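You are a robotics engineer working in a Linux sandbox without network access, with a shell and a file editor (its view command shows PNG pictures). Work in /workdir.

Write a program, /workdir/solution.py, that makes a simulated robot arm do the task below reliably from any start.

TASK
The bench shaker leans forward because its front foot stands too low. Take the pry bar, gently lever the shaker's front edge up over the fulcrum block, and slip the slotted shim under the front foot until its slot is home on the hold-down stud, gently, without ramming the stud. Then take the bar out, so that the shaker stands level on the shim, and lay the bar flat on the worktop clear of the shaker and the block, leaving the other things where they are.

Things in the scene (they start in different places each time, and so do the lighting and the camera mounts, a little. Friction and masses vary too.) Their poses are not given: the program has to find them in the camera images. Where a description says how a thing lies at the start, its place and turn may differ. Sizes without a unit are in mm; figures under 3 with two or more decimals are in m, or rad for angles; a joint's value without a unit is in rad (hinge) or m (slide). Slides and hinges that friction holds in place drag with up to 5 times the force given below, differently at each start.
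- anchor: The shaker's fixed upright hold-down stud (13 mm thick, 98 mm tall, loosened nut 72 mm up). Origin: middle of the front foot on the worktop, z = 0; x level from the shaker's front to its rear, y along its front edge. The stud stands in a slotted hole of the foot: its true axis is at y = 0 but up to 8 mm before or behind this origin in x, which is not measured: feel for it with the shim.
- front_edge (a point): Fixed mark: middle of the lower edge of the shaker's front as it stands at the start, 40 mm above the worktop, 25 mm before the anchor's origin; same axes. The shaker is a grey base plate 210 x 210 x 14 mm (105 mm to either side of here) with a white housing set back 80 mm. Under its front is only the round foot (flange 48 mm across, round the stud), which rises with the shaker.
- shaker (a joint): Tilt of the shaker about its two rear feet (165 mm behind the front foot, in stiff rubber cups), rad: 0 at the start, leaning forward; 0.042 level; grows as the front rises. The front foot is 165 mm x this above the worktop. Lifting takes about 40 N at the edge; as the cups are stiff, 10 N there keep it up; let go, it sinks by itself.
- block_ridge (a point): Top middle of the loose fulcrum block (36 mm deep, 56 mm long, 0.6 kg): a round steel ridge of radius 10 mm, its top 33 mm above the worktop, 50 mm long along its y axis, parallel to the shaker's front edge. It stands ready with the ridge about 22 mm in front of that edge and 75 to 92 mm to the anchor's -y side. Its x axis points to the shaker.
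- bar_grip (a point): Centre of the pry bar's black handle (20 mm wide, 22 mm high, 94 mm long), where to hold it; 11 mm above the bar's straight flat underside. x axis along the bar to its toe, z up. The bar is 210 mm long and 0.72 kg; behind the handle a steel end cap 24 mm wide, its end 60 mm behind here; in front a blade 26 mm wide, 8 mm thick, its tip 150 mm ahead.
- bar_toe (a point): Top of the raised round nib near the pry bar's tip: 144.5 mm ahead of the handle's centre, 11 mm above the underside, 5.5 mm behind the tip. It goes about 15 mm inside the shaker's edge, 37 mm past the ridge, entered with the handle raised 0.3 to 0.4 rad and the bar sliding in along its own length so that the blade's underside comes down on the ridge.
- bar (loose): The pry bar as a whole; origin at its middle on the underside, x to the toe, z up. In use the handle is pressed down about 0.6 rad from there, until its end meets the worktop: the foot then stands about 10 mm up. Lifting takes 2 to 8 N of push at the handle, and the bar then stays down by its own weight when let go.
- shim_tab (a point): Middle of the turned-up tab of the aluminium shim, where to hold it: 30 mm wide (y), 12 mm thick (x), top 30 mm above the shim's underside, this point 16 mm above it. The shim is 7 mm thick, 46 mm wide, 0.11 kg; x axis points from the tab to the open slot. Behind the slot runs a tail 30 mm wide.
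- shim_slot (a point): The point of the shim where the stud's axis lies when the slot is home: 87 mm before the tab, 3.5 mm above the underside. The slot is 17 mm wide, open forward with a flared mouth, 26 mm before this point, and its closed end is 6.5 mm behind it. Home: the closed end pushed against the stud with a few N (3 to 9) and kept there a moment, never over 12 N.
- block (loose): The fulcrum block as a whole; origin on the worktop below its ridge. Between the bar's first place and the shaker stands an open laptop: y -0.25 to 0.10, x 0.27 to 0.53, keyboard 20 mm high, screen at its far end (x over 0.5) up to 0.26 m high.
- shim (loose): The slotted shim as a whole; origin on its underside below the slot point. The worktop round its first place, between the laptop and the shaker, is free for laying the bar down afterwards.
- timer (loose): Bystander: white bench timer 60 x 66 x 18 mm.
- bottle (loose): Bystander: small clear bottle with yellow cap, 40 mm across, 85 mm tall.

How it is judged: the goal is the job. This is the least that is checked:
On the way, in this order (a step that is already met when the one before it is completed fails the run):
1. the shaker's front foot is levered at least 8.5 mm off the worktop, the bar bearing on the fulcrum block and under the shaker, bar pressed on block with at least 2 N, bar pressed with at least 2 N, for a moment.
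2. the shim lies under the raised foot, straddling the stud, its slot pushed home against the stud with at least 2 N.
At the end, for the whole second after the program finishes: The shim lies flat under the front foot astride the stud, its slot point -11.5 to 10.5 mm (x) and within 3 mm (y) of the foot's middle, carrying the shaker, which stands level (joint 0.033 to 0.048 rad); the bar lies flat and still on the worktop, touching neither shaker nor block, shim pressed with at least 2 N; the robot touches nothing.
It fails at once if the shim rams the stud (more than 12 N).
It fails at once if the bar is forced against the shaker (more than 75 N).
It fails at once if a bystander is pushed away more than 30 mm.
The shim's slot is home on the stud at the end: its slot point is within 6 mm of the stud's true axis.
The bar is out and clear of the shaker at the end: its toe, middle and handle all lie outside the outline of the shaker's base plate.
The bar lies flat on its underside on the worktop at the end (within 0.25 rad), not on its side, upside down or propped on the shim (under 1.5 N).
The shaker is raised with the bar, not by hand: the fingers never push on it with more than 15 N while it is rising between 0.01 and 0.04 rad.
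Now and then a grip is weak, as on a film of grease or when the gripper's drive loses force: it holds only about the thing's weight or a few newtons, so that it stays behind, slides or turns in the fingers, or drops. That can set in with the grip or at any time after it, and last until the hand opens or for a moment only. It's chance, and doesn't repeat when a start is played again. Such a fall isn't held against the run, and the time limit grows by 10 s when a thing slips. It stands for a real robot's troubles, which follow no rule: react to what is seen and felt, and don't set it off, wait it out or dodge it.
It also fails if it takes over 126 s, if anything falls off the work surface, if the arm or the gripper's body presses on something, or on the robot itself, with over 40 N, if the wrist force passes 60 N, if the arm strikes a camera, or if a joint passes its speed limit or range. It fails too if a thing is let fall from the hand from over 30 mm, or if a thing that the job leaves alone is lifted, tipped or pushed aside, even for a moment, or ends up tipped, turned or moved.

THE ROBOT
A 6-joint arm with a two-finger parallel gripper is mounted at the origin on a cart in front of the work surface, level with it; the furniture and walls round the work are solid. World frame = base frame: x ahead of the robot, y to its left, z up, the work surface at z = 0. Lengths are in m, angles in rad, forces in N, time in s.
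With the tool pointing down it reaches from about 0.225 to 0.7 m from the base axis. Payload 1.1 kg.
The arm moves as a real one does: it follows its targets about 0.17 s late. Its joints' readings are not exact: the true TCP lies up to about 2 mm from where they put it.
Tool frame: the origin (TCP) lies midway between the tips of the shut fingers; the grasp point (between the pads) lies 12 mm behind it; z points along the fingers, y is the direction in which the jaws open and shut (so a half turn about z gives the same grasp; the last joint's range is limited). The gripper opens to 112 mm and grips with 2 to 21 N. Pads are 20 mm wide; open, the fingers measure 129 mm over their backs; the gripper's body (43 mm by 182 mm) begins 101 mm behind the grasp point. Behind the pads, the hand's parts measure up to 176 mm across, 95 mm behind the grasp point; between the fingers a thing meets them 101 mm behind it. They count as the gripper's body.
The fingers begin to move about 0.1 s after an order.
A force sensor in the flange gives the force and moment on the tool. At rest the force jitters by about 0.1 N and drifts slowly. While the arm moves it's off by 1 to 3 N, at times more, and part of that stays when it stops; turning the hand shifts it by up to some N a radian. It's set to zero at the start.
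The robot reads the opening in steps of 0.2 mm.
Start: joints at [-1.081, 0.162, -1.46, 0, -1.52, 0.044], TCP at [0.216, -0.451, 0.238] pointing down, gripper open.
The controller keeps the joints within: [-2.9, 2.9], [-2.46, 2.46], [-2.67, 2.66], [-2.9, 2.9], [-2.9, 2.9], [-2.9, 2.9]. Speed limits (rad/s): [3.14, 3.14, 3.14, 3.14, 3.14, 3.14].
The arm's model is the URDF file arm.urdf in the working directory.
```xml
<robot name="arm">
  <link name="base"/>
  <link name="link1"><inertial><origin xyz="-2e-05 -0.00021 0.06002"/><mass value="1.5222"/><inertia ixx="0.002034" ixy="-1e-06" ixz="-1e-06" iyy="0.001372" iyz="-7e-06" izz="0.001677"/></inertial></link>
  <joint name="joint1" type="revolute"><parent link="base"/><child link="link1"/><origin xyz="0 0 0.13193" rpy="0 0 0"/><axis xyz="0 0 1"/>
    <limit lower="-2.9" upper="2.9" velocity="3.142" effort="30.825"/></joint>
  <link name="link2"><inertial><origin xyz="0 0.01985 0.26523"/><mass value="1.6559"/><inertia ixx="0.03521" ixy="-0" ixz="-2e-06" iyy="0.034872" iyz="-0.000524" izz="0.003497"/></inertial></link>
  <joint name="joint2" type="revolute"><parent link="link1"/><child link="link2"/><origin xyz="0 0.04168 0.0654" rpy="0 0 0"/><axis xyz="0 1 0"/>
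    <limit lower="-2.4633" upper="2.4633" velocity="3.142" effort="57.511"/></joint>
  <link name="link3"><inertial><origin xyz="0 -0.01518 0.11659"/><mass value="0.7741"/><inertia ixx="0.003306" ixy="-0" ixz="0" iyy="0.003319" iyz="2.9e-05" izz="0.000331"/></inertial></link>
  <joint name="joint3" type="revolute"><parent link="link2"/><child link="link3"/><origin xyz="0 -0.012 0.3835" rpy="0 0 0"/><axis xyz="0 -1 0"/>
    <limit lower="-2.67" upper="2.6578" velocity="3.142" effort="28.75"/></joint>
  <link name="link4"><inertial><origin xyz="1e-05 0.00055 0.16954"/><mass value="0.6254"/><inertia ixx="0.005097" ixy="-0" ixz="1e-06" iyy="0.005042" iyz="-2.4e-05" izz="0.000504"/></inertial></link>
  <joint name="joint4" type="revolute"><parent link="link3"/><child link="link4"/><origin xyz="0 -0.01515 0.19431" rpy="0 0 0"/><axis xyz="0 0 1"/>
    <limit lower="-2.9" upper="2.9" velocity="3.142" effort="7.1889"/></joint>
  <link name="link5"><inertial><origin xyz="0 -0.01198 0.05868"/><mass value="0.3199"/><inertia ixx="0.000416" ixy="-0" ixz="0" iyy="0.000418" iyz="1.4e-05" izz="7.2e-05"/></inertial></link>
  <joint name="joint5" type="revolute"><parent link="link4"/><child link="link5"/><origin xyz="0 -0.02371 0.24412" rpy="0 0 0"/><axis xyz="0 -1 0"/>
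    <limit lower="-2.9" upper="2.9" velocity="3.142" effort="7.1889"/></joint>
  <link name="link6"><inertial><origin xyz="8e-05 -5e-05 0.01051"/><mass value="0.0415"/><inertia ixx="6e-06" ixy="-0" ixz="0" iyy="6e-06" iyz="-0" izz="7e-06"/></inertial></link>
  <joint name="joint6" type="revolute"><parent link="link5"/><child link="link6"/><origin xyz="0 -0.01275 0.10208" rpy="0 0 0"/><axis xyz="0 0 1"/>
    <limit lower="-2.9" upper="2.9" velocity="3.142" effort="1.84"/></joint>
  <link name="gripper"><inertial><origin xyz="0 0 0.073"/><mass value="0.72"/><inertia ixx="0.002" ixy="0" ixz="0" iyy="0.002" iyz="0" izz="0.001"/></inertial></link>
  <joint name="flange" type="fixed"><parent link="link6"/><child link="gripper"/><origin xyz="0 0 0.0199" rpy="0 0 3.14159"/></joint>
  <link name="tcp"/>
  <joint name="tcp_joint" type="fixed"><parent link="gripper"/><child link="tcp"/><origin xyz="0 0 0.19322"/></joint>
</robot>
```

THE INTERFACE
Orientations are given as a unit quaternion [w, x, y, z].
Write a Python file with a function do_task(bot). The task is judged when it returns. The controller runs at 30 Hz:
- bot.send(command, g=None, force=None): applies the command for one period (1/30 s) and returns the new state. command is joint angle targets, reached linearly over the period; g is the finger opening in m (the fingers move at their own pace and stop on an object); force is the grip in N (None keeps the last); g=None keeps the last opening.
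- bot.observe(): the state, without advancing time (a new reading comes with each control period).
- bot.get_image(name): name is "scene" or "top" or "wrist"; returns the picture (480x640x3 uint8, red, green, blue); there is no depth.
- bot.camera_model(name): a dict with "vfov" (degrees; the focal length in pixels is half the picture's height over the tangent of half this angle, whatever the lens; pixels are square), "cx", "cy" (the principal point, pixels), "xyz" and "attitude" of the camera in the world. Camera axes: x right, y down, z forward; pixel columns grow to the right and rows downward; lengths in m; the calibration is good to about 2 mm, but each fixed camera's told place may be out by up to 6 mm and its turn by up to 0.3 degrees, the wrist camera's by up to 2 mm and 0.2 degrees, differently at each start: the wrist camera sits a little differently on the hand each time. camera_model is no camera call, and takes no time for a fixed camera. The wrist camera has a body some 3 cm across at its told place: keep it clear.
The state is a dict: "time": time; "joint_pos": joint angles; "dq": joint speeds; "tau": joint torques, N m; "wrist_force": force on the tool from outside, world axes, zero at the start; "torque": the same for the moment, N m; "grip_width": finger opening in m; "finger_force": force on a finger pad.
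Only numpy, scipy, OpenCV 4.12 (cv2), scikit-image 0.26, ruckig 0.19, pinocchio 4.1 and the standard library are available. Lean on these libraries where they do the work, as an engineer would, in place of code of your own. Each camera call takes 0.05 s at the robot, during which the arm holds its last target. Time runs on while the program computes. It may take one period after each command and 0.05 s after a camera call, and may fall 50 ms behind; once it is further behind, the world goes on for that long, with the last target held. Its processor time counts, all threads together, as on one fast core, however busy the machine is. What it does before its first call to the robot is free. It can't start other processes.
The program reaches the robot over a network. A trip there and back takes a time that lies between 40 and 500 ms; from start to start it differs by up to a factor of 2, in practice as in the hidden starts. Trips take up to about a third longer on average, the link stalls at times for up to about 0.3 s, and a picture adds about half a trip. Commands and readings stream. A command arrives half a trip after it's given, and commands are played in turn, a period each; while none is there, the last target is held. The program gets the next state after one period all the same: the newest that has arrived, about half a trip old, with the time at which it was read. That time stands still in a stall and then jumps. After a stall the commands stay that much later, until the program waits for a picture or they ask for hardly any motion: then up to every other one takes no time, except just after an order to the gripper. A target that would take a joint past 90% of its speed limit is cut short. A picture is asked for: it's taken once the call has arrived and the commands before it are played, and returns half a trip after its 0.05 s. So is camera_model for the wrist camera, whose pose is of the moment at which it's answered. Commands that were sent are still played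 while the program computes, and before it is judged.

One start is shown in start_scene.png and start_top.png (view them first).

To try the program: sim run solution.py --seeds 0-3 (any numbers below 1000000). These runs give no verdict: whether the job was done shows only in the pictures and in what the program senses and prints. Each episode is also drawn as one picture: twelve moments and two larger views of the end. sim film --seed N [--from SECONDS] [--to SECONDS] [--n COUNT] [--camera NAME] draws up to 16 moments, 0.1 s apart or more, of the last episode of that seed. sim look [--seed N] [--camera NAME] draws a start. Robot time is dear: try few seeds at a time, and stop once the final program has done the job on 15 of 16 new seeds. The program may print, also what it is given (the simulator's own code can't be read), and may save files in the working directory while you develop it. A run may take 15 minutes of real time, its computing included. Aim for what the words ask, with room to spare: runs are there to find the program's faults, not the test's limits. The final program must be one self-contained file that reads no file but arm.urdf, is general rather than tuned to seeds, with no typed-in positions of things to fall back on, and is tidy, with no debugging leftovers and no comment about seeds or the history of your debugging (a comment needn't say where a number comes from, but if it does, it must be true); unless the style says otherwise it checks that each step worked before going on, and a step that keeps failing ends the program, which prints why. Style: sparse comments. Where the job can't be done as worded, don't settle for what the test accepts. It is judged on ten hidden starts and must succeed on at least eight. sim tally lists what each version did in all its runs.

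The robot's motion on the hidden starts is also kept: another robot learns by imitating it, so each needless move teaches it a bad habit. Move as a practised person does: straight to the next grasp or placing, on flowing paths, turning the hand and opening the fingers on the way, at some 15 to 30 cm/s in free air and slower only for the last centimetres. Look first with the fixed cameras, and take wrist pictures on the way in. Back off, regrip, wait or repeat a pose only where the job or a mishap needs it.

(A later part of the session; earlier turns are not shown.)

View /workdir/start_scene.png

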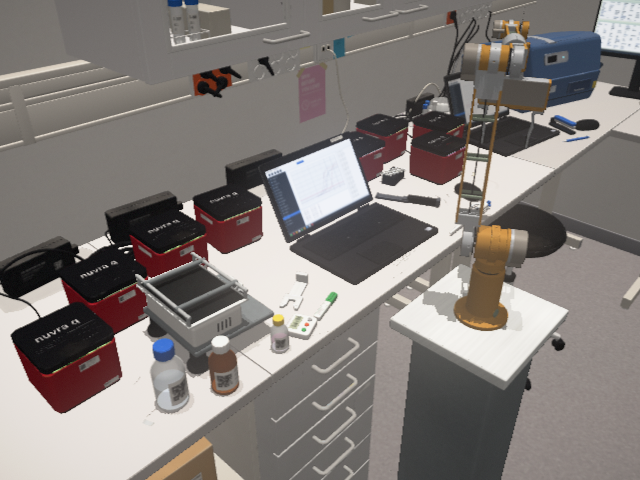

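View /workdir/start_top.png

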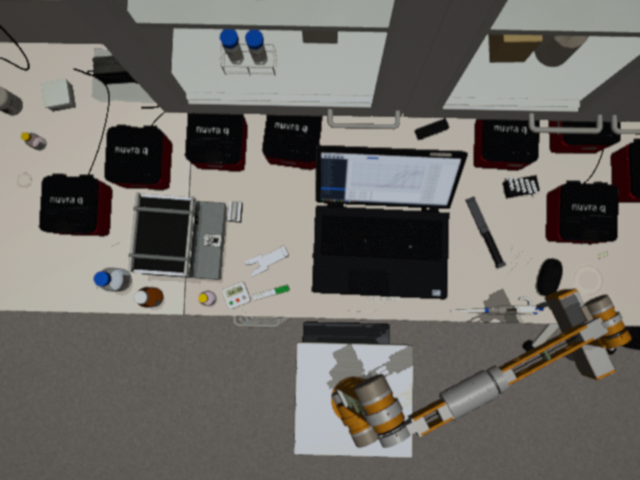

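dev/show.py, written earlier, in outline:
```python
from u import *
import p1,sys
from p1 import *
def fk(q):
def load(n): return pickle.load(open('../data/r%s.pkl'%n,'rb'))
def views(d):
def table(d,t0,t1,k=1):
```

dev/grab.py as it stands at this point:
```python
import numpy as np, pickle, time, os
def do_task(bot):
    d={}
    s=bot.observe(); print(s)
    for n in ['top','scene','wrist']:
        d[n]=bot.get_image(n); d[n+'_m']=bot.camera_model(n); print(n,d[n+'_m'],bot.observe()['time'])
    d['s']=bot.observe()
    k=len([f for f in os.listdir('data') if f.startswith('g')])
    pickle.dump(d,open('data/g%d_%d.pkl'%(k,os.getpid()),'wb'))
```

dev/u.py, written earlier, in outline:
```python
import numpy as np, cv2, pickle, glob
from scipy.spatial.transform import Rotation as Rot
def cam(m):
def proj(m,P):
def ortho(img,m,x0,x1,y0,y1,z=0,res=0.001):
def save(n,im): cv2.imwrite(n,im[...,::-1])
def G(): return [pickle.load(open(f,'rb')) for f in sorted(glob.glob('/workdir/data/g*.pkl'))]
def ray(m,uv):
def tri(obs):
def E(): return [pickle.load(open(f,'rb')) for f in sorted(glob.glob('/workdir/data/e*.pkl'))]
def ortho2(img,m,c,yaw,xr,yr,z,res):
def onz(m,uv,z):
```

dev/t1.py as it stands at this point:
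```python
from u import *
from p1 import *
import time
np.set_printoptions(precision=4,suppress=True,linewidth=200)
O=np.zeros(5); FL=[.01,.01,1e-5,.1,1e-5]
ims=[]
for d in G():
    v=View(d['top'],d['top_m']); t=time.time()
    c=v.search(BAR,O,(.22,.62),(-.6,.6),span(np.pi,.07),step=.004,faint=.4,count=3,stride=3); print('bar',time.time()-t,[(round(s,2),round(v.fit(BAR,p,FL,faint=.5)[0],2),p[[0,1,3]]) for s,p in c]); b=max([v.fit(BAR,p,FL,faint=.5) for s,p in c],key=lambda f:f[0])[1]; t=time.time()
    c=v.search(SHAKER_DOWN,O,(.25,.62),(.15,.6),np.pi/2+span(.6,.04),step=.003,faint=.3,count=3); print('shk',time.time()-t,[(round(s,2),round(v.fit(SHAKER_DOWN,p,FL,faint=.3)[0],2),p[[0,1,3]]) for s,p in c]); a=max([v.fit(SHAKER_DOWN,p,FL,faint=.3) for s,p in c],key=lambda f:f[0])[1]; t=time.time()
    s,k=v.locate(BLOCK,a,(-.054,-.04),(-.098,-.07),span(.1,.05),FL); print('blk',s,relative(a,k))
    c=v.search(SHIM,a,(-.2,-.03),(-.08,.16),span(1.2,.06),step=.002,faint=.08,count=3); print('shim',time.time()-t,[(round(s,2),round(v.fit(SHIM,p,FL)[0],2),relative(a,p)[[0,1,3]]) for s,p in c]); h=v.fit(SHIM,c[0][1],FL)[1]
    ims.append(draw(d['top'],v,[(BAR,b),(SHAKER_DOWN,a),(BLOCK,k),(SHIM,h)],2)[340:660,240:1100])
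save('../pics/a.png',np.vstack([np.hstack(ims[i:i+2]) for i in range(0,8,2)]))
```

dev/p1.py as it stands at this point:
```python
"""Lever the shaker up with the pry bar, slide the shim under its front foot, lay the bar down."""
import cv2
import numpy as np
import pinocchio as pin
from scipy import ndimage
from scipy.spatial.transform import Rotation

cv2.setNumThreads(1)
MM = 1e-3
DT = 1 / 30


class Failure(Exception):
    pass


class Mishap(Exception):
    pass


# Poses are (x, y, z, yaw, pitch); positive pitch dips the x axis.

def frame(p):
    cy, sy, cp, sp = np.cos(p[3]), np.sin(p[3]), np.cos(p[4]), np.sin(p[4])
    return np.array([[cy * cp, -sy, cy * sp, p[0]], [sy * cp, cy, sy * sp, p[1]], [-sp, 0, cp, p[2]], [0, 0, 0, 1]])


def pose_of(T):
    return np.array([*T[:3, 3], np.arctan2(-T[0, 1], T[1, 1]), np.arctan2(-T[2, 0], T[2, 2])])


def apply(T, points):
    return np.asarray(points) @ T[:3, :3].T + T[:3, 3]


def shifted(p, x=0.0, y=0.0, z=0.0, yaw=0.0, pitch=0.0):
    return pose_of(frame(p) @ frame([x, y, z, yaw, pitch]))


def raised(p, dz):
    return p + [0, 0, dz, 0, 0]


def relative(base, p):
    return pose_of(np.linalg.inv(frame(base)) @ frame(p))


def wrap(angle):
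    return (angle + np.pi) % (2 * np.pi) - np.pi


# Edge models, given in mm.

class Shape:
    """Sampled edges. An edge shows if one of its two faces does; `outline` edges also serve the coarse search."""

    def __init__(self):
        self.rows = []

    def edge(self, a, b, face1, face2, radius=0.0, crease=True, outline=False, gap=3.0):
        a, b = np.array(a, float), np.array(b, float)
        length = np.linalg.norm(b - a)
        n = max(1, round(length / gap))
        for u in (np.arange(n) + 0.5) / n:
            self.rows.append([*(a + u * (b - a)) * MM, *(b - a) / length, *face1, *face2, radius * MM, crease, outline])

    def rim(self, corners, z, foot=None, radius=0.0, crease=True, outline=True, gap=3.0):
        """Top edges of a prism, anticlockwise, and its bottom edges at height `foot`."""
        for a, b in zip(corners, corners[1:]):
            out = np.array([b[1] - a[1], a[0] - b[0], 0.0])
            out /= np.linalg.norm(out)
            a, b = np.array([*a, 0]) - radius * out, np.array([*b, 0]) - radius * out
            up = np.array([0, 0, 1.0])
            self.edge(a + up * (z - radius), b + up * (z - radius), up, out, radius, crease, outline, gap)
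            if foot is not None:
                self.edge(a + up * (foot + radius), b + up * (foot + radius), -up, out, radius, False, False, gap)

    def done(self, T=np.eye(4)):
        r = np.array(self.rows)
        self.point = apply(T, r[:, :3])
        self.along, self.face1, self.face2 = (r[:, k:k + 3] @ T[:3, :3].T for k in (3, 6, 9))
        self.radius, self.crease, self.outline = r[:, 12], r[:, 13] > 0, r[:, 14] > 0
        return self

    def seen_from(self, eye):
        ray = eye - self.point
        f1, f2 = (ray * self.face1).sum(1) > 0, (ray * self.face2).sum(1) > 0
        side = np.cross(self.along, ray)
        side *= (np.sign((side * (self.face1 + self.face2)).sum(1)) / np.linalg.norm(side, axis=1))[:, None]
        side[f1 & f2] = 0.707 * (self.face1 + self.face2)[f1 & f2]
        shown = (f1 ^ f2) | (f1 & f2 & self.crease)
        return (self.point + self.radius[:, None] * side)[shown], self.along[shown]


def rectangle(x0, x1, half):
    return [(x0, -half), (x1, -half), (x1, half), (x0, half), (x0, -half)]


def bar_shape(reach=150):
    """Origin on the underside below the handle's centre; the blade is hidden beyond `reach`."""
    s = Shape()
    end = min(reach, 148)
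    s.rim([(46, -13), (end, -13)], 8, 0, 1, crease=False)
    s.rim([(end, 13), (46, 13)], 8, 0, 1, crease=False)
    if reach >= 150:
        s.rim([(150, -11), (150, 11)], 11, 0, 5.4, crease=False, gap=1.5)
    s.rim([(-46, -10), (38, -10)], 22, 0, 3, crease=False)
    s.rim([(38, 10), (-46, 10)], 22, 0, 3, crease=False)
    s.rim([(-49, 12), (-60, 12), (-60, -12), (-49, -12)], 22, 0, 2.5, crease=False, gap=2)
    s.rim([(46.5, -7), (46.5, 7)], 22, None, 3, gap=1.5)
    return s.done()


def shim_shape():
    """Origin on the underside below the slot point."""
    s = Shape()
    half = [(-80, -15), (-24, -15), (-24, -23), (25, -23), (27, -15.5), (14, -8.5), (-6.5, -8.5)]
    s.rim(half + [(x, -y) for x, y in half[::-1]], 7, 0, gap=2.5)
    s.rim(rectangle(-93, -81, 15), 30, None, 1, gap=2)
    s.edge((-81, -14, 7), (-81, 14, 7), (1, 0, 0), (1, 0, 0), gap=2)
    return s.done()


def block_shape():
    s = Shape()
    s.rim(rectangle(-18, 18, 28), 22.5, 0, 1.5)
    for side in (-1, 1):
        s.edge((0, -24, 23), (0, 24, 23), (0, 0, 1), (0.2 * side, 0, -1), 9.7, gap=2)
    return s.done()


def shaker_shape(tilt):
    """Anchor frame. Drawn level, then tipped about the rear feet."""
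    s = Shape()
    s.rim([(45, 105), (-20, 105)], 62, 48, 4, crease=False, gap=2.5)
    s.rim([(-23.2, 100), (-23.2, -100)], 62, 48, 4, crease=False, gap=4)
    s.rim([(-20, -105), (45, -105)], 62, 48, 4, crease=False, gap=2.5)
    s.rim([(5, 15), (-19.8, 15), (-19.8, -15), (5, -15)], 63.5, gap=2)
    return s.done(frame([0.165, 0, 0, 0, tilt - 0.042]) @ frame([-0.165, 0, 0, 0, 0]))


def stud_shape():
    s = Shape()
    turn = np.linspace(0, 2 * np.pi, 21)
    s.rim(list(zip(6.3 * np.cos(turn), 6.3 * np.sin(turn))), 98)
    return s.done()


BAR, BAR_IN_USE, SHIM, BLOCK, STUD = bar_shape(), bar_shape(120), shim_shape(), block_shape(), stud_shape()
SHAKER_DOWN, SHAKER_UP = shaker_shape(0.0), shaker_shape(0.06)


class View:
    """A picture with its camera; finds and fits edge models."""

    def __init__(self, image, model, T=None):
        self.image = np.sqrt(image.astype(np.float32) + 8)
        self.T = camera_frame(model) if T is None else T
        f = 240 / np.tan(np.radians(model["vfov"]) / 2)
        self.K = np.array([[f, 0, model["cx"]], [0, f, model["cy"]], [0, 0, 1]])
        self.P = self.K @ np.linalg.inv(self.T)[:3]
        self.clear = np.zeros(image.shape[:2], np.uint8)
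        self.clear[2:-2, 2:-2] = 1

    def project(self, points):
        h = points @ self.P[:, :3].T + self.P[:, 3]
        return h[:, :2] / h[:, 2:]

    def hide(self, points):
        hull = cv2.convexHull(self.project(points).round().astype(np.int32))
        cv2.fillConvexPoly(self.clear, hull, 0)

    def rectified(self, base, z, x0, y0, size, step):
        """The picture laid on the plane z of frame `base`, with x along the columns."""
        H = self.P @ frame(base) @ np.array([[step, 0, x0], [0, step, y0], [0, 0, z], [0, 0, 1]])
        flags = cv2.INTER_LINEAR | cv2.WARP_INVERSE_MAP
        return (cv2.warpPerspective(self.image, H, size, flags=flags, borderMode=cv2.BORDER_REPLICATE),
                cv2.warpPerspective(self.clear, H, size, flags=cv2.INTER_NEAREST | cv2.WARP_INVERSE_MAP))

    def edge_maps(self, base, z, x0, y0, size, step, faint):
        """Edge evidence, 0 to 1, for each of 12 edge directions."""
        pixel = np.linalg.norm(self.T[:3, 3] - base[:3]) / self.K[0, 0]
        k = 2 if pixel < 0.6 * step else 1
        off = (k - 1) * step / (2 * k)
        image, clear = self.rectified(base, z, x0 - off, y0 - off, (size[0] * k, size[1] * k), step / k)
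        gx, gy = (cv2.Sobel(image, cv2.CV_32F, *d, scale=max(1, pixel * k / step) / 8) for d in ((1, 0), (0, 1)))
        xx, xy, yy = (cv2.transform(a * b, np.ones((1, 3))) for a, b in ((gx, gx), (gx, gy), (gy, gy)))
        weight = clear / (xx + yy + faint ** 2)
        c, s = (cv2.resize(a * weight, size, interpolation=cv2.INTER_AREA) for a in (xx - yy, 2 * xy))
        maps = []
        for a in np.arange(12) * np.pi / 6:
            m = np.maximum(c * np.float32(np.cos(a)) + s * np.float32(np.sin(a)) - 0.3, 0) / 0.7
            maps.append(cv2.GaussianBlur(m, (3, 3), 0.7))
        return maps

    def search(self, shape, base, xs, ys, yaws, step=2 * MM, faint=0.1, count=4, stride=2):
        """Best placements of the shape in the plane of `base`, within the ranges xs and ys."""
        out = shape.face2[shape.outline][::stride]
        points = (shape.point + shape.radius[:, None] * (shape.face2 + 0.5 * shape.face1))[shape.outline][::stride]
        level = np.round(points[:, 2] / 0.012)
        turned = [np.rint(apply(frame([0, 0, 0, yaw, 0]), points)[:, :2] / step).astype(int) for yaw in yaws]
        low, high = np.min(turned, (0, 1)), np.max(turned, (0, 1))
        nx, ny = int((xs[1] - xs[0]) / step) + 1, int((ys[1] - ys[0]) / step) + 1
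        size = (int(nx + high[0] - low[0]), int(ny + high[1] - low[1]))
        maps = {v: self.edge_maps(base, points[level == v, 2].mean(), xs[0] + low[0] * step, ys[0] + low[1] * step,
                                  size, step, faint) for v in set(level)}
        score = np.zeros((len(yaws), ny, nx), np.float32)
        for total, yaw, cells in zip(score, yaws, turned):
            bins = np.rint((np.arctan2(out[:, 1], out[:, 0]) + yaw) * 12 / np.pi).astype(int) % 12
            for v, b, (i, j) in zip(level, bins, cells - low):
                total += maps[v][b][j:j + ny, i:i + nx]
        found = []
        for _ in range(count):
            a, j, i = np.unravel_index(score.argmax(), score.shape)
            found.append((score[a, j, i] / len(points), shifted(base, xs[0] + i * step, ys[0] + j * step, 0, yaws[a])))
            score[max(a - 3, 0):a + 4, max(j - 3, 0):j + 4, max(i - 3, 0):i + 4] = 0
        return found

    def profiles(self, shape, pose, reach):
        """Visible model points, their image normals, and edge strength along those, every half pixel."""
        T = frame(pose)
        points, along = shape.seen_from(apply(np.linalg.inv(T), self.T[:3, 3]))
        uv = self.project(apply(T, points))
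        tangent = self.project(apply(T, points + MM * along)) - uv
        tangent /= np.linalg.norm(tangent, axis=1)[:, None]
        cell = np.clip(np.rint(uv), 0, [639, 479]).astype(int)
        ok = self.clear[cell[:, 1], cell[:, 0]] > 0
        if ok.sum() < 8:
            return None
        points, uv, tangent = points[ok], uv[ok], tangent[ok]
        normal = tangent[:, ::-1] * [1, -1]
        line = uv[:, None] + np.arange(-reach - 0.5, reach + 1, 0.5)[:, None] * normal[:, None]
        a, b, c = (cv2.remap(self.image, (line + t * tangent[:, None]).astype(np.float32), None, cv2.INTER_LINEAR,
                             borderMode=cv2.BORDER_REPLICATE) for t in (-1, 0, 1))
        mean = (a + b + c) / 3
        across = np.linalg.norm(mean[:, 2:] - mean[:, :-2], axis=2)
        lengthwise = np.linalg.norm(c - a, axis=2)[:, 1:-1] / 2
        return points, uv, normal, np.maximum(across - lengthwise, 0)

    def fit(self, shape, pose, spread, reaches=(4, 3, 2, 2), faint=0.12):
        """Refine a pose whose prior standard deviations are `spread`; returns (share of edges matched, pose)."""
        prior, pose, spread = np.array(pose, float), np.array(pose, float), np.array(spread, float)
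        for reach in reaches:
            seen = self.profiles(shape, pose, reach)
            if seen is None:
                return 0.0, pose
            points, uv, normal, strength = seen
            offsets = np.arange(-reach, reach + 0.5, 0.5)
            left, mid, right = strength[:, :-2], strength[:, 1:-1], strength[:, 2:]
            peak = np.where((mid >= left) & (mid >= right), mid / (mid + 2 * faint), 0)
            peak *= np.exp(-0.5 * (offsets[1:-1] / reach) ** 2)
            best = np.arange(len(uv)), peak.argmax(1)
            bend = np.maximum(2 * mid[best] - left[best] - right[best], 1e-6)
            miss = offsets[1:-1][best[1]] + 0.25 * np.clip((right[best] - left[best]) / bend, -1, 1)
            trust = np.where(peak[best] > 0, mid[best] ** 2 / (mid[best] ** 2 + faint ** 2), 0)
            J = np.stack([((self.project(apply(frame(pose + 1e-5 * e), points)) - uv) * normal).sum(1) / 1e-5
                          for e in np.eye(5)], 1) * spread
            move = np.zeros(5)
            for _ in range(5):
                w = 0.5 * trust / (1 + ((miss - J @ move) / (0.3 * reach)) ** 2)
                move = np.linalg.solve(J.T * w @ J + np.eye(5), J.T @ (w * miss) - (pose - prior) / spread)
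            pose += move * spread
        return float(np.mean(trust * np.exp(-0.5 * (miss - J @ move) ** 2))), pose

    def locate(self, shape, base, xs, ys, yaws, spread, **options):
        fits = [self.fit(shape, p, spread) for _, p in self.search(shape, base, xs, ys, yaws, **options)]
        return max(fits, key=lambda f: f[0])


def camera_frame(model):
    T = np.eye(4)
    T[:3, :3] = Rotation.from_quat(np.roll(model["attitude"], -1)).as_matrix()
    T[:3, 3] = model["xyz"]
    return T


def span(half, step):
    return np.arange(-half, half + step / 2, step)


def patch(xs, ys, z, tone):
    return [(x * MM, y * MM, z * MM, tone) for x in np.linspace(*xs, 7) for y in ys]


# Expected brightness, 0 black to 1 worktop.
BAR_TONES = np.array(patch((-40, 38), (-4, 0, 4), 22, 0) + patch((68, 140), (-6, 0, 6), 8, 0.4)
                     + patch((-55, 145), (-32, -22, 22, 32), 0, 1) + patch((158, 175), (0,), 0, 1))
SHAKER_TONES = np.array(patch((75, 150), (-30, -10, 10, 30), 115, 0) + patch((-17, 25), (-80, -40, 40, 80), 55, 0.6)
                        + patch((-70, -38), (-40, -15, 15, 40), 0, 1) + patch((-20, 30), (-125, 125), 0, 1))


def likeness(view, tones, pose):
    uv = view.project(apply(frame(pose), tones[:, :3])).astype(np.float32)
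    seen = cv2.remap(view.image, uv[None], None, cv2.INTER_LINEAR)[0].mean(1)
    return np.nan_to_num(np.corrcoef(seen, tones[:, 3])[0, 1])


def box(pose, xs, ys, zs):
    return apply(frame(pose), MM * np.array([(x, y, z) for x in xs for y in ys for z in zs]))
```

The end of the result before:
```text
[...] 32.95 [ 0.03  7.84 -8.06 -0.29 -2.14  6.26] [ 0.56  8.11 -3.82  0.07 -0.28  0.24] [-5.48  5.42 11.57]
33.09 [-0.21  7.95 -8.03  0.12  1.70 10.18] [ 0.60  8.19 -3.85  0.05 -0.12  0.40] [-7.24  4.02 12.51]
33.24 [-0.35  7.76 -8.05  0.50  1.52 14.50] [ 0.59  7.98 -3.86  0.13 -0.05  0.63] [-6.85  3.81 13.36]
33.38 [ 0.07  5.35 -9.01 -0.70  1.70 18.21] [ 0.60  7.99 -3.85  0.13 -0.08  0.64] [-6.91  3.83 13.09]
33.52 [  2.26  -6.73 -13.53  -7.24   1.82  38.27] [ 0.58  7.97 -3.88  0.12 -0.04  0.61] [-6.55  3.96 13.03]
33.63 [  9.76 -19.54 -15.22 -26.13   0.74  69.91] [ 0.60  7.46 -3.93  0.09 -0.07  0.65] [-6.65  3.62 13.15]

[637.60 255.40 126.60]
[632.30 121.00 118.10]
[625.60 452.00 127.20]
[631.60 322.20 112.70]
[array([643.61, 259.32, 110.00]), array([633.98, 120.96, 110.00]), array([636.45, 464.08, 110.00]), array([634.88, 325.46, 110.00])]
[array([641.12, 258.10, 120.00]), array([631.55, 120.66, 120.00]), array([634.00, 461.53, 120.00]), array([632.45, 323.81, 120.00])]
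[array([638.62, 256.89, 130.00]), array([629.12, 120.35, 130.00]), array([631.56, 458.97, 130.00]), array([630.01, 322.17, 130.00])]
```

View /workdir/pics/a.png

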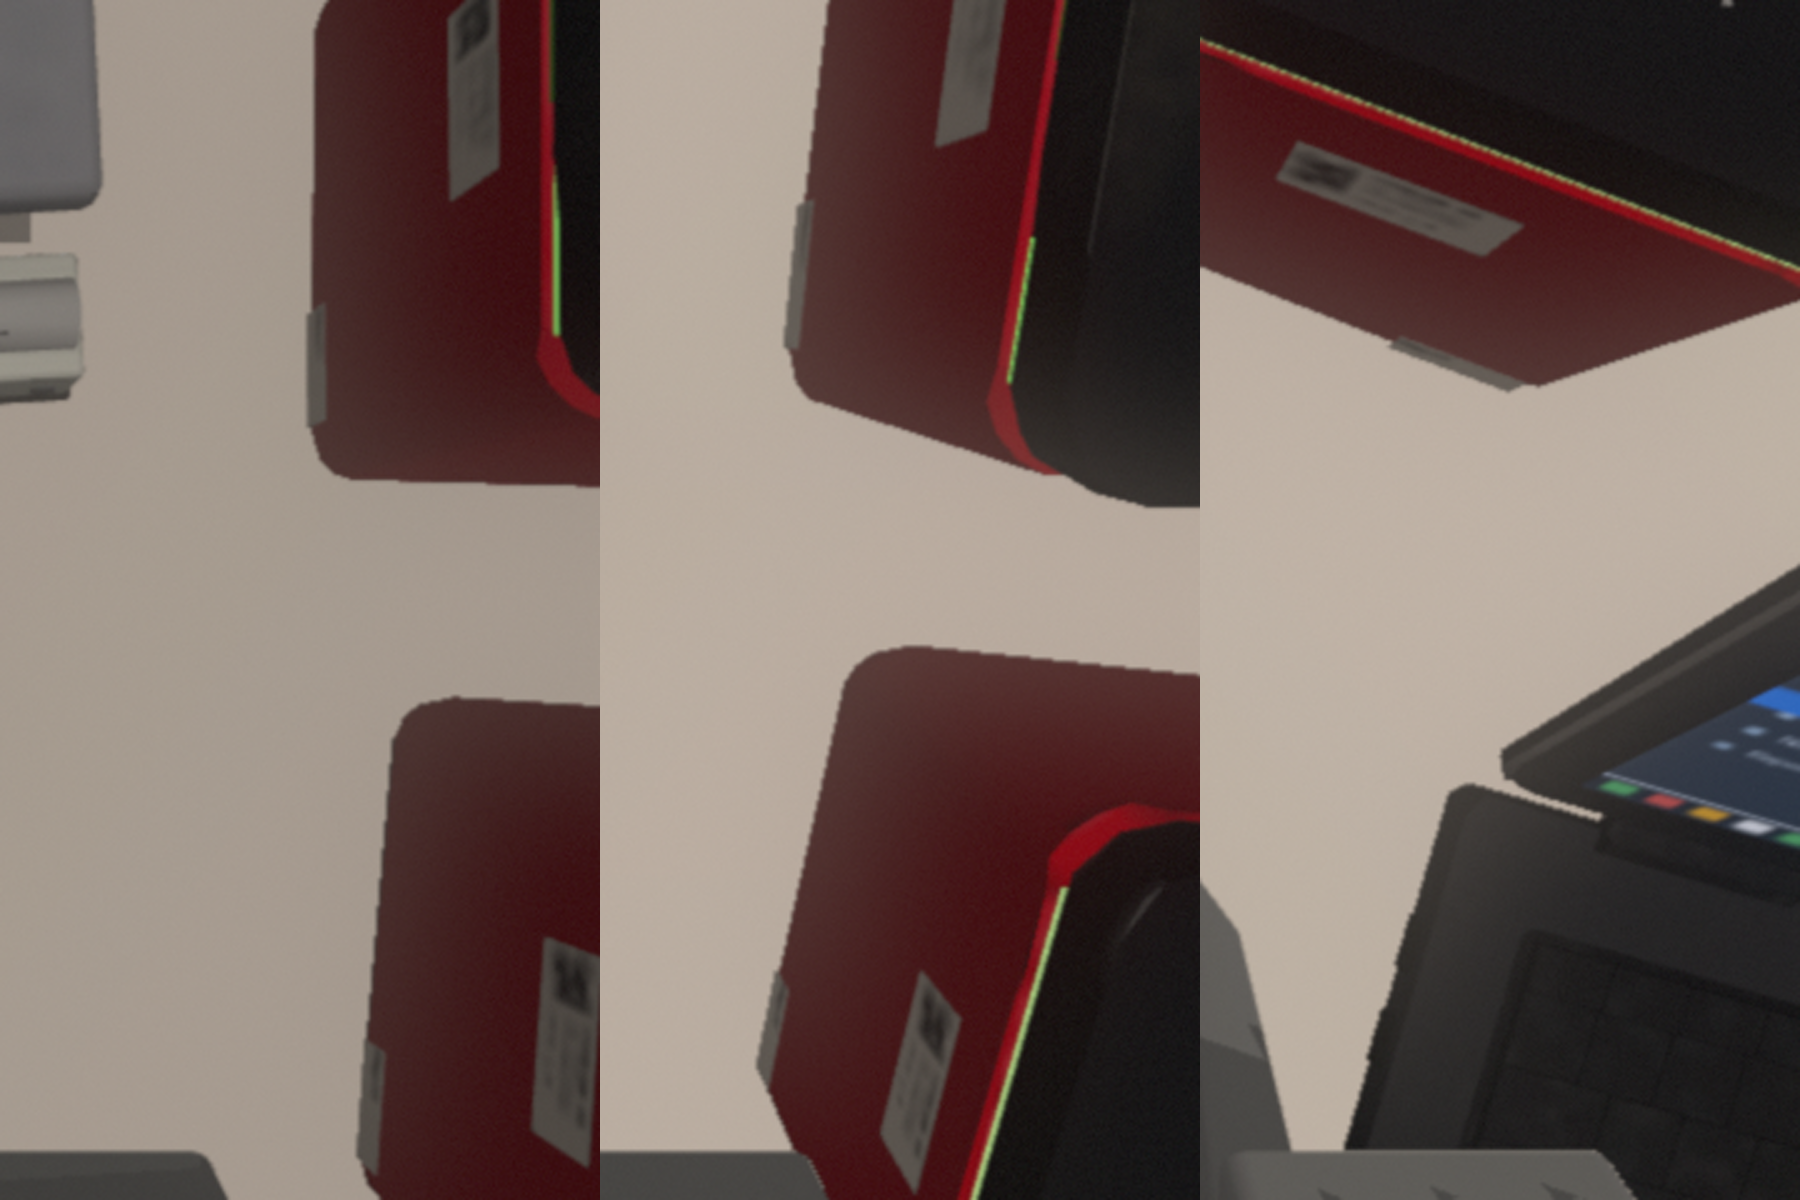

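```bash
cd /workdir/dev; python3 -c "
from show import *
np.set_printoptions(precision=4,suppress=True,linewidth=200)
e=E(); print([onz(e[0]['w'][0][1],p,0) for p in((572,228),(590,160),(630,255))])
d=load(1363); V=views(d); ims=[]
p=[p for j,n,p in d['shown'] if n=='BLOCK'][0]
ims.append(draw(V[2].raw,V[2],[(BLOCK,p)],6)[40*6:170*6,310*6:450*6])
for k in range(3):
  for i in (1,):
    im,m,s=e[k]['w'][i]; v=View(im,m)
    a=[[.4479,.4007,0,1.624,0],[.4369,.3827,0,1.5555,0],[.4383,.3849,0,1.5669,0]][k]
    s,p=v.locate(BLOCK,np.array(a),(-.054,-.04),(-.098,-.07),span(.1,.05),[.01,.01,.001,.1,1e-5]); u,w=v.project(p[None,:3])[0].astype(int)
    ims.append(draw(im,v,[(BLOCK,p)],6)[(w-70)*6:(w+60)*6,(u-70)*6:(u+70)*6])
save('../pics/a.png',np.vstack([np.hstack(ims[:2]),np.hstack(ims[2:])]))
"
```

View /workdir/pics/a.png

```text
[array([ 0.45  , -0.5323,  0.    ]), array([ 0.4979, -0.5333,  0.    ]), array([ 0.4373, -0.5777,  0.    ])]
```

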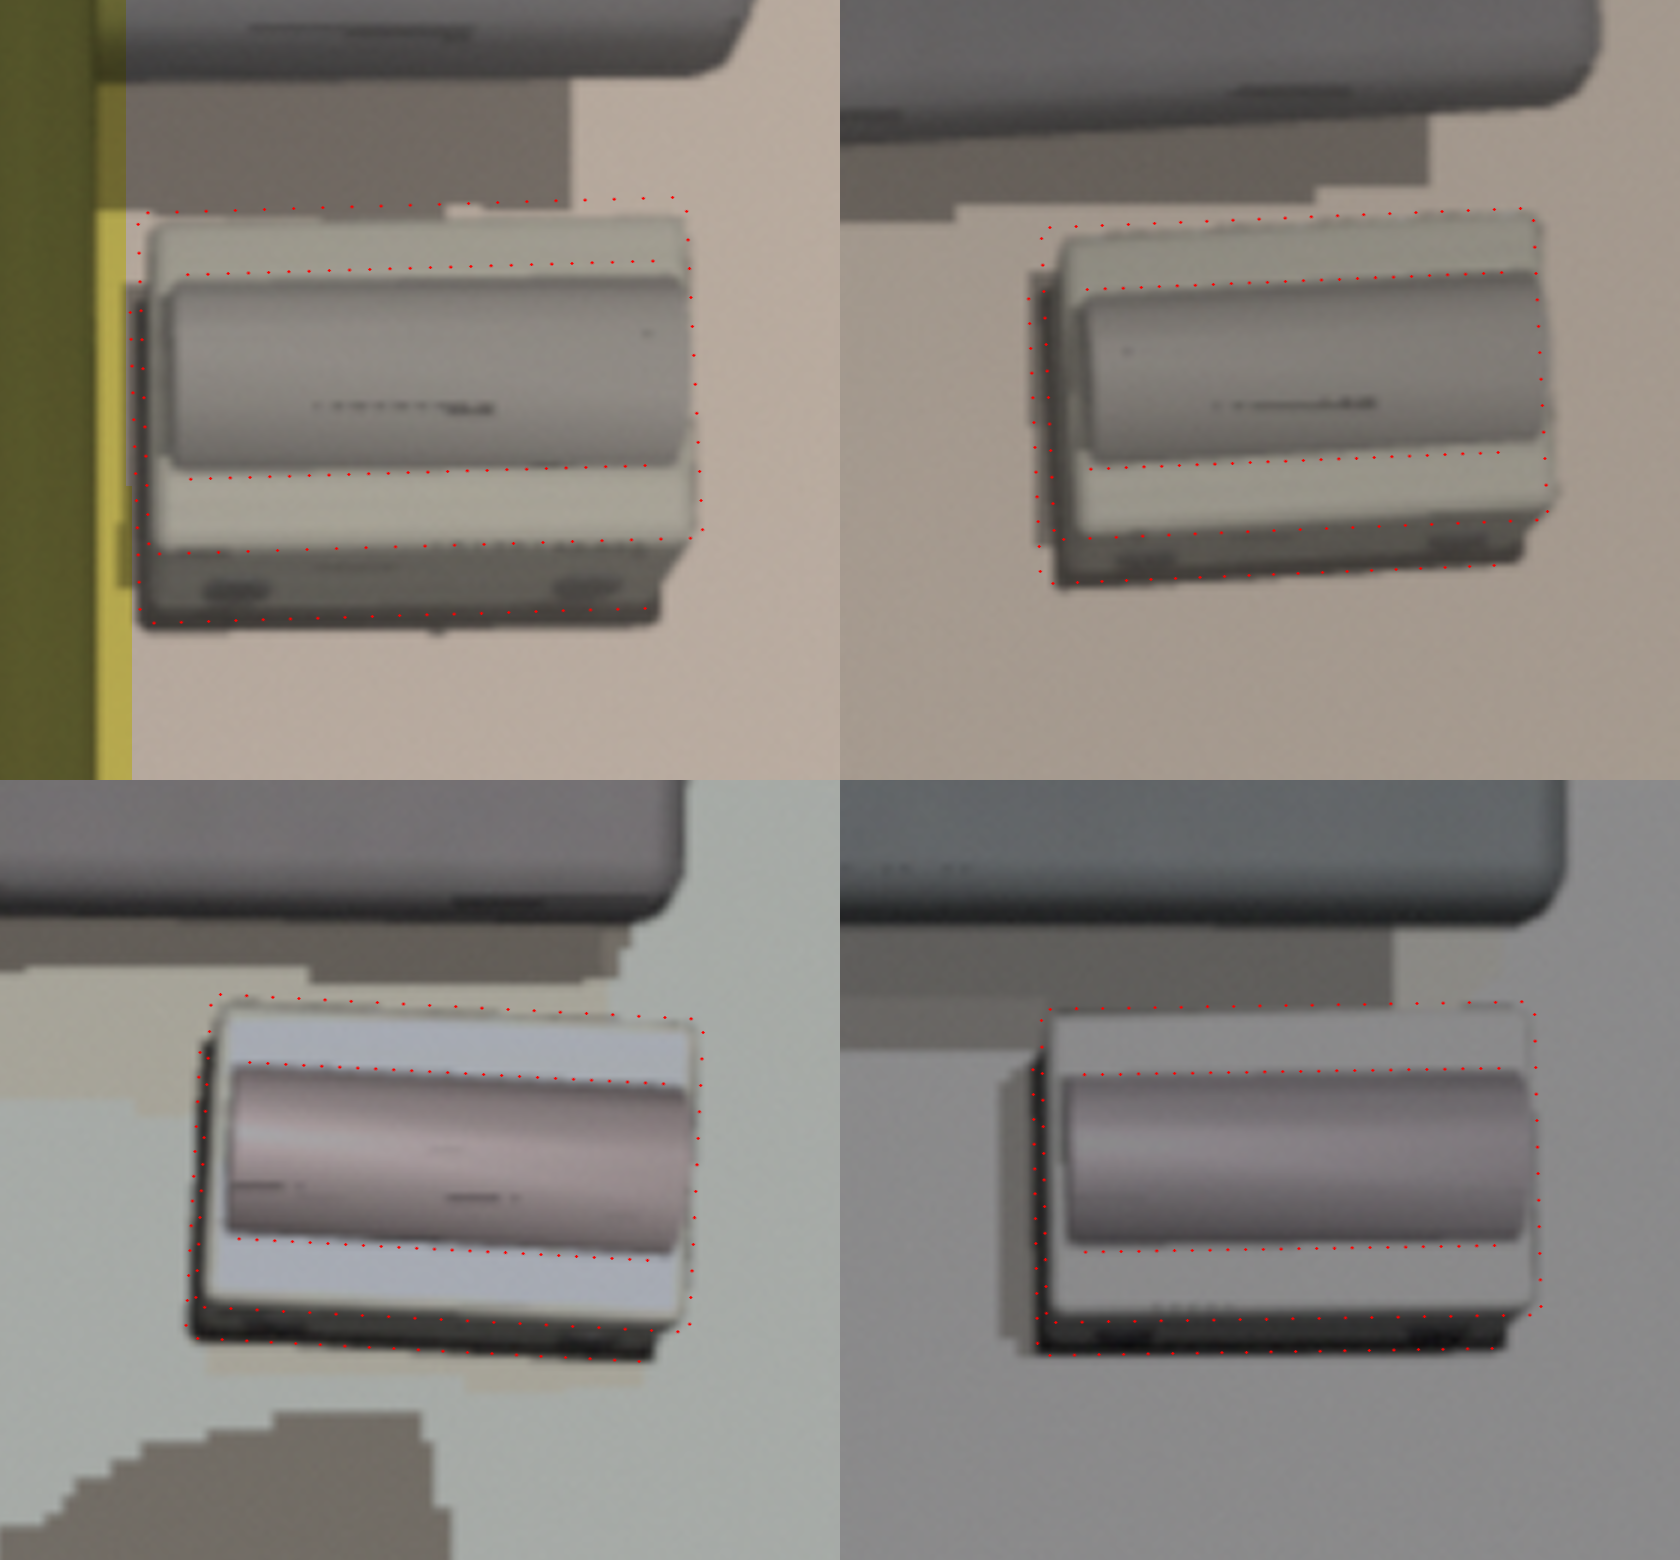

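```bash
cd /workdir; cat > dev/grab.py <<'E'
import pickle, os
def do_task(bot):
    d={'top':bot.get_image('top'),'top_m':bot.camera_model('top')}
    pickle.dump(d,open('data/h%d.pkl'%os.getpid(),'wb'))
E
sim run dev/grab.py --seeds 8-31 >/dev/null; cd dev; cat > t3.py <<'E'
from u import *
from p1 import *
np.set_printoptions(precision=3,suppress=True,linewidth=200)
O=np.zeros(5); FL=[.01,.01,1e-5,.1,1e-5]; ims=[]
for f in sorted(glob.glob('../data/h*.pkl')):
    d=pickle.load(open(f,'rb')); v=View(d['top'],d['top_m']); r=[]
    for sh,to,args,kw in((BAR,BAR_TONES,((.22,.62),(-.6,.6),span(np.pi,.07)),dict(step=.004,faint=.4,stride=3)),(SHAKER_DOWN,SHAKER_TONES,((.25,.62),(.15,.6),np.pi/2+span(.6,.04)),dict(step=.003,faint=.3))):
        c=[v.fit(sh,p,FL,(2,2),faint=.4) for s,p in v.search(sh,O,*args,count=12,**kw)]
        c=sorted([(s+likeness(v,to,p),s,p) for s,p in c],key=lambda f:-f[0]); r.append(c[0][2]); print('%.2f %.2f'%(c[0][0],c[1][0]),c[0][2][[0,1,3]],end=' ')
    print()
    a=r[1]; im=ortho2(d['top'],d['top_m'],a,a[3],(-.3,.06),(-.22,.18),0.01,.00125)
    cv2.rectangle(im,(int((.18-.027)/.00125),int((.06+.02)/.00125)),(int((.18+.027)/.00125),int((.06+.145)/.00125)),(255,0,0))
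    ims.append(im[:288,:320])
save('../pics/a.png',np.vstack([np.hstack(ims[i:i+6]) for i in range(0,24,6)]))
E
python3 t3.py
```

View /workdir/pics/a.png

```text
1.81 1.57 [ 0.429 -0.37  -0.042] 1.82 1.82 [0.432 0.374 1.602] 
1.83 1.55 [ 0.425 -0.378  0.13 ] 1.70 1.68 [0.461 0.388 1.545] 
1.86 1.48 [ 0.428 -0.324  0.223] 1.88 1.62 [0.429 0.358 1.533] 
1.82 1.60 [ 0.398 -0.419  0.351] 1.83 1.66 [0.411 0.381 1.523] 
1.75 1.56 [ 0.426 -0.396  0.034] 1.74 1.71 [0.428 0.429 1.49 ] 
1.91 1.58 [ 0.467 -0.319 -0.053] 1.75 1.72 [0.444 0.41  1.551] 
1.75 1.52 [ 0.374 -0.381  0.249] 1.79 0.89 [0.42  0.34  1.611] 
1.90 1.61 [ 0.376 -0.379  0.22 ] 1.90 1.83 [0.428 0.405 1.525] 
1.86 1.55 [ 0.392 -0.366  0.123] 1.81 1.64 [0.429 0.335 1.561] 
1.86 1.58 [ 0.355 -0.402 -0.132] 1.71 1.62 [0.439 0.384 1.561] 
1.77 1.54 [ 0.407 -0.348  0.222] 1.78 1.69 [0.43  0.415 1.527] 
1.84 1.50 [ 0.385 -0.31   0.14 ] 1.83 1.82 [0.431 0.436 1.529] 
1.77 1.46 [ 0.421 -0.364  0.012] 1.65 1.05 [0.428 0.376 1.569] 
1.85 1.63 [ 0.399 -0.404  0.456] 1.75 0.94 [0.435 0.383 1.522] 
1.85 1.55 [ 0.359 -0.373  0.2  ] 1.72 1.62 [0.427 0.335 1.58 ] 
1.78 1.42 [ 0.414 -0.349  0.252] 1.87 1.51 [0.439 0.372 1.529] 
1.89 1.55 [ 0.415 -0.337  0.359] 1.75 0.99 [0.427 0.397 1.567] 
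1.89 1.56 [ 0.39  -0.373  0.18 ] 1.63 0.62 [0.416 0.344 1.535] 
1.86 1.57 [ 0.4   -0.355  0.315] 1.80 1.71 [0.436 0.385 1.568] 
1.87 1.54 [ 0.383 -0.414  0.372] 1.81 0.97 [0.442 0.383 1.558] 
1.87 1.62 [ 0.377 -0.358  0.305] 1.81 1.66 [0.428 0.404 1.528] 
1.84 1.47 [ 0.375 -0.363  0.284] 1.84 1.82 [0.418 0.399 1.552] 
1.82 1.53 [ 0.397 -0.401  0.273] 1.74 0.89 [0.418 0.343 1.561] 
1.90 1.51 [ 0.414 -0.361  0.44 ] 1.81 1.59 [0.446 0.366 1.566]
```

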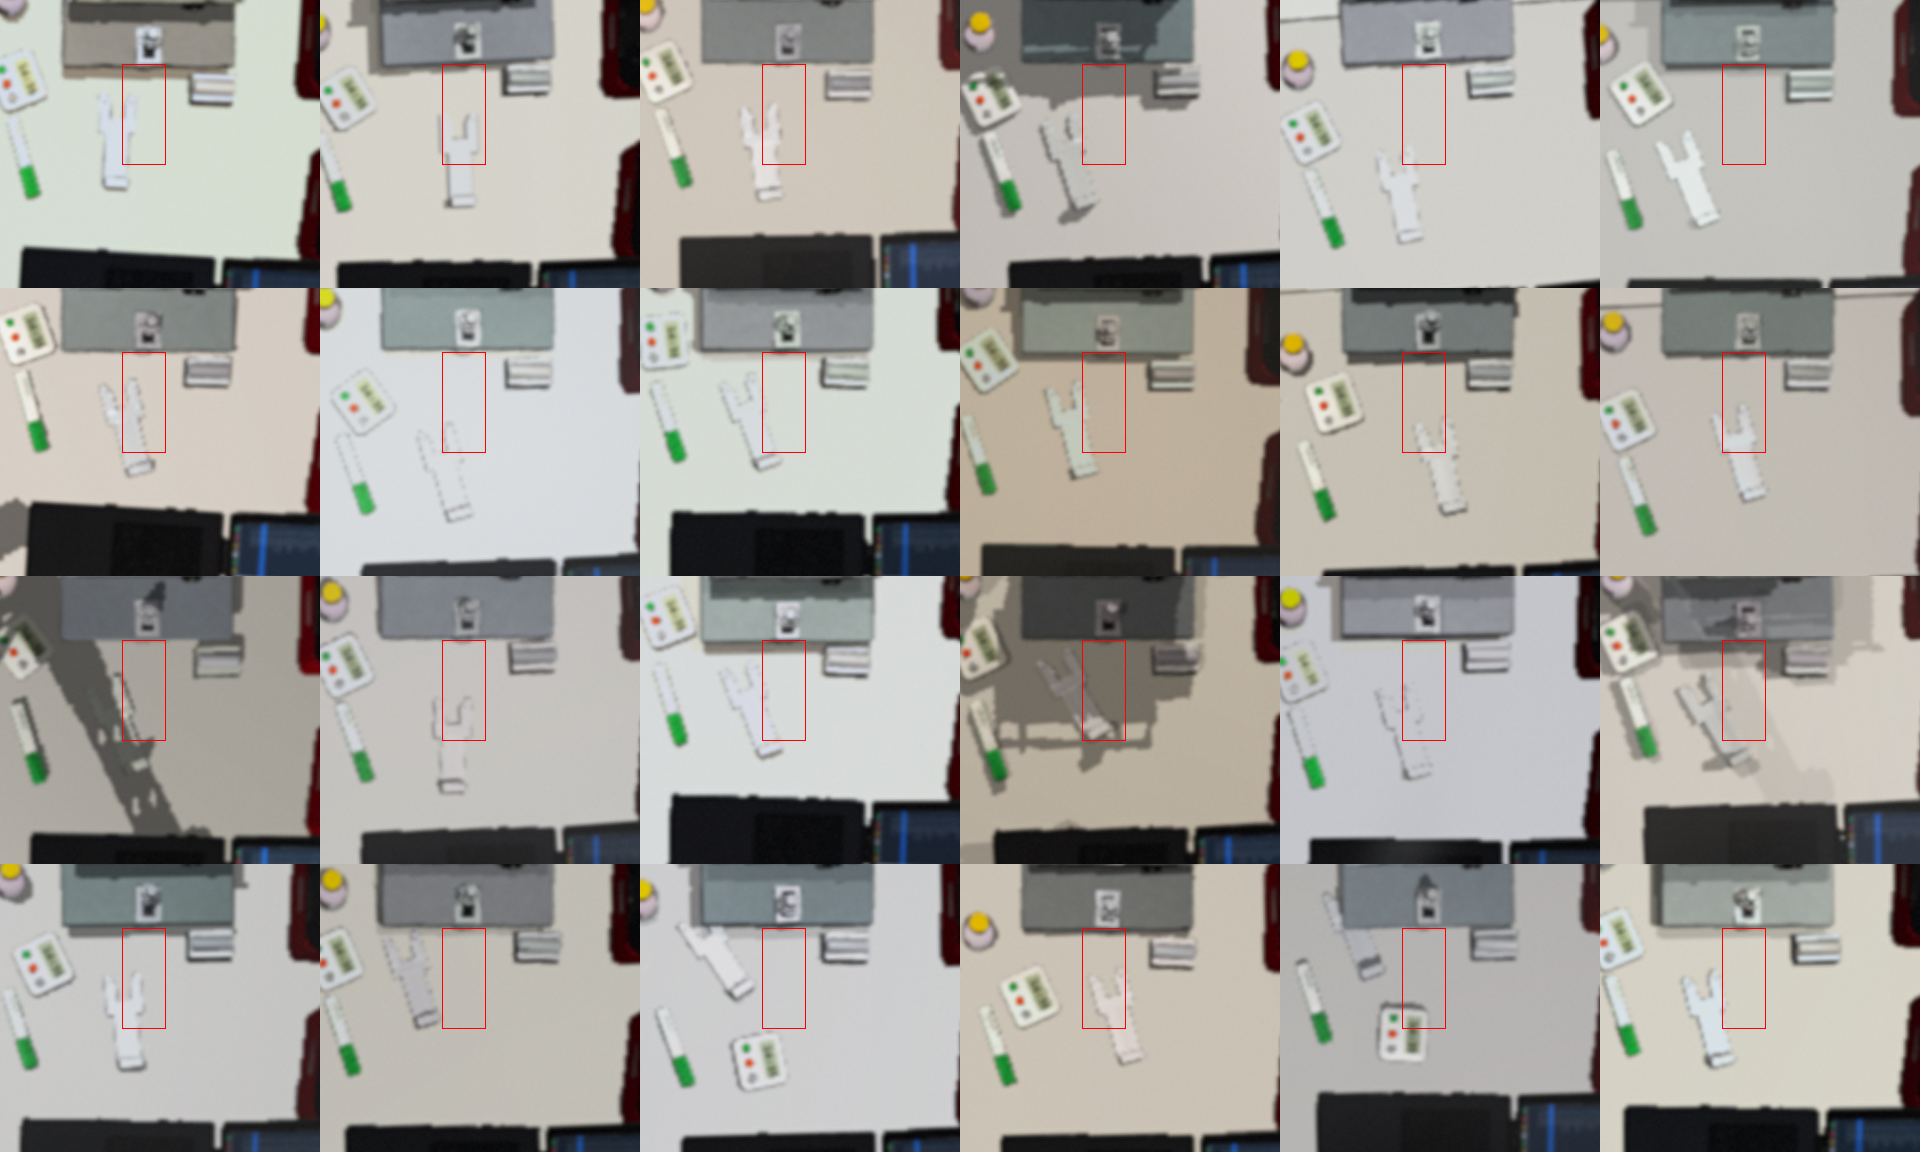

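```bash
cd /workdir/dev; python3 - <<'E'
s=open('p1.py').read()
a=s.index('def block_shape'); b=s.index('def shaker_shape')
s=s[:a]+'''def block_shape():
    s = Shape()
    s.rim(rectangle(-17.3, 17.3, 27.3), 23, None, 0.8)
    s.rim(rectangle(-18, 18, 28), 0, 0, crease=False, outline=False)
    for side in (-1, 1):
        s.edge((0, -24, 24), (0, 24, 24), (0, 0, 1), (side, 0, -0.5), 9.1, outline=True, gap=1.5)
    return s.done()


'''+s[b:]
open('p1.py','w').write(s)
E
cat > t4.py <<'E'
from show import *
np.set_printoptions(precision=4,suppress=True,linewidth=200)
e=E(); ims=[]
for k in range(3):
  for i in (1,2,4):
    im,m,s=e[k]['w'][i]; v=View(im,m)
    a=np.array([[.4479,.4007,0,1.624,0],[.4369,.3827,0,1.5555,0],[.4383,.3849,0,1.5669,0]][k])
    a=v.locate(SHAKER_DOWN,a,(-.01,.01),(-.01,.01),span(.03,.015),[.01,.01,.003,.1,1e-5])[1]
    s,p=v.locate(BLOCK,a,(-.054,-.04),(-.098,-.07),span(.1,.05),[.01,.01,.001,.1,1e-5]); u,w=v.project(p[None,:3])[0].astype(int); print(s,relative(a,p))
    if i==1: ims.append(draw(im,v,[(BLOCK,p)],5)[(w-60)*5:(w+50)*5,(u-60)*5:(u+60)*5])
save('../pics/a.png',np.hstack(ims))
m=e[2]['w'][3][1]; P=[onz(m,p,.018)[:2]*1e3 for p in((277,240),(271,268),(265,296),(255,211),(350,226),(333,326),(238,306))]; print(np.array(P))
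E
python3 t4.py
```

View /workdir/pics/a.png

```text
0.8622639776763333 [-0.0455 -0.078   0.0003  0.0028  0.    ]
0.7197933042242792 [-0.0454 -0.0781  0.0006  0.005   0.    ]
0.6793655782930521 [-0.044  -0.0787  0.0007  0.0117  0.    ]
0.7996470712836766 [-0.0457 -0.0853  0.0003 -0.0348 -0.    ]
0.7882517922899561 [-0.0454 -0.0845  0.0007 -0.0366 -0.    ]
0.6594263229662207 [-0.046  -0.0855  0.0009 -0.0382  0.    ]
0.7656703783263676 [-0.0448 -0.0806  0.0003  0.017   0.    ]
0.7174148409850722 [-0.0448 -0.082   0.0005  0.02    0.    ]
0.6411295872303945 [-0.0445 -0.0811  0.0004  0.025  -0.    ]
[[361.2895 223.9276]
 [363.1184 205.3263]
 [365.0163 186.0221]
 [343.328  236.963 ]
 [400.8232 246.8277]
 [413.0729 180.2521]
 [350.5776 173.7646]]
```

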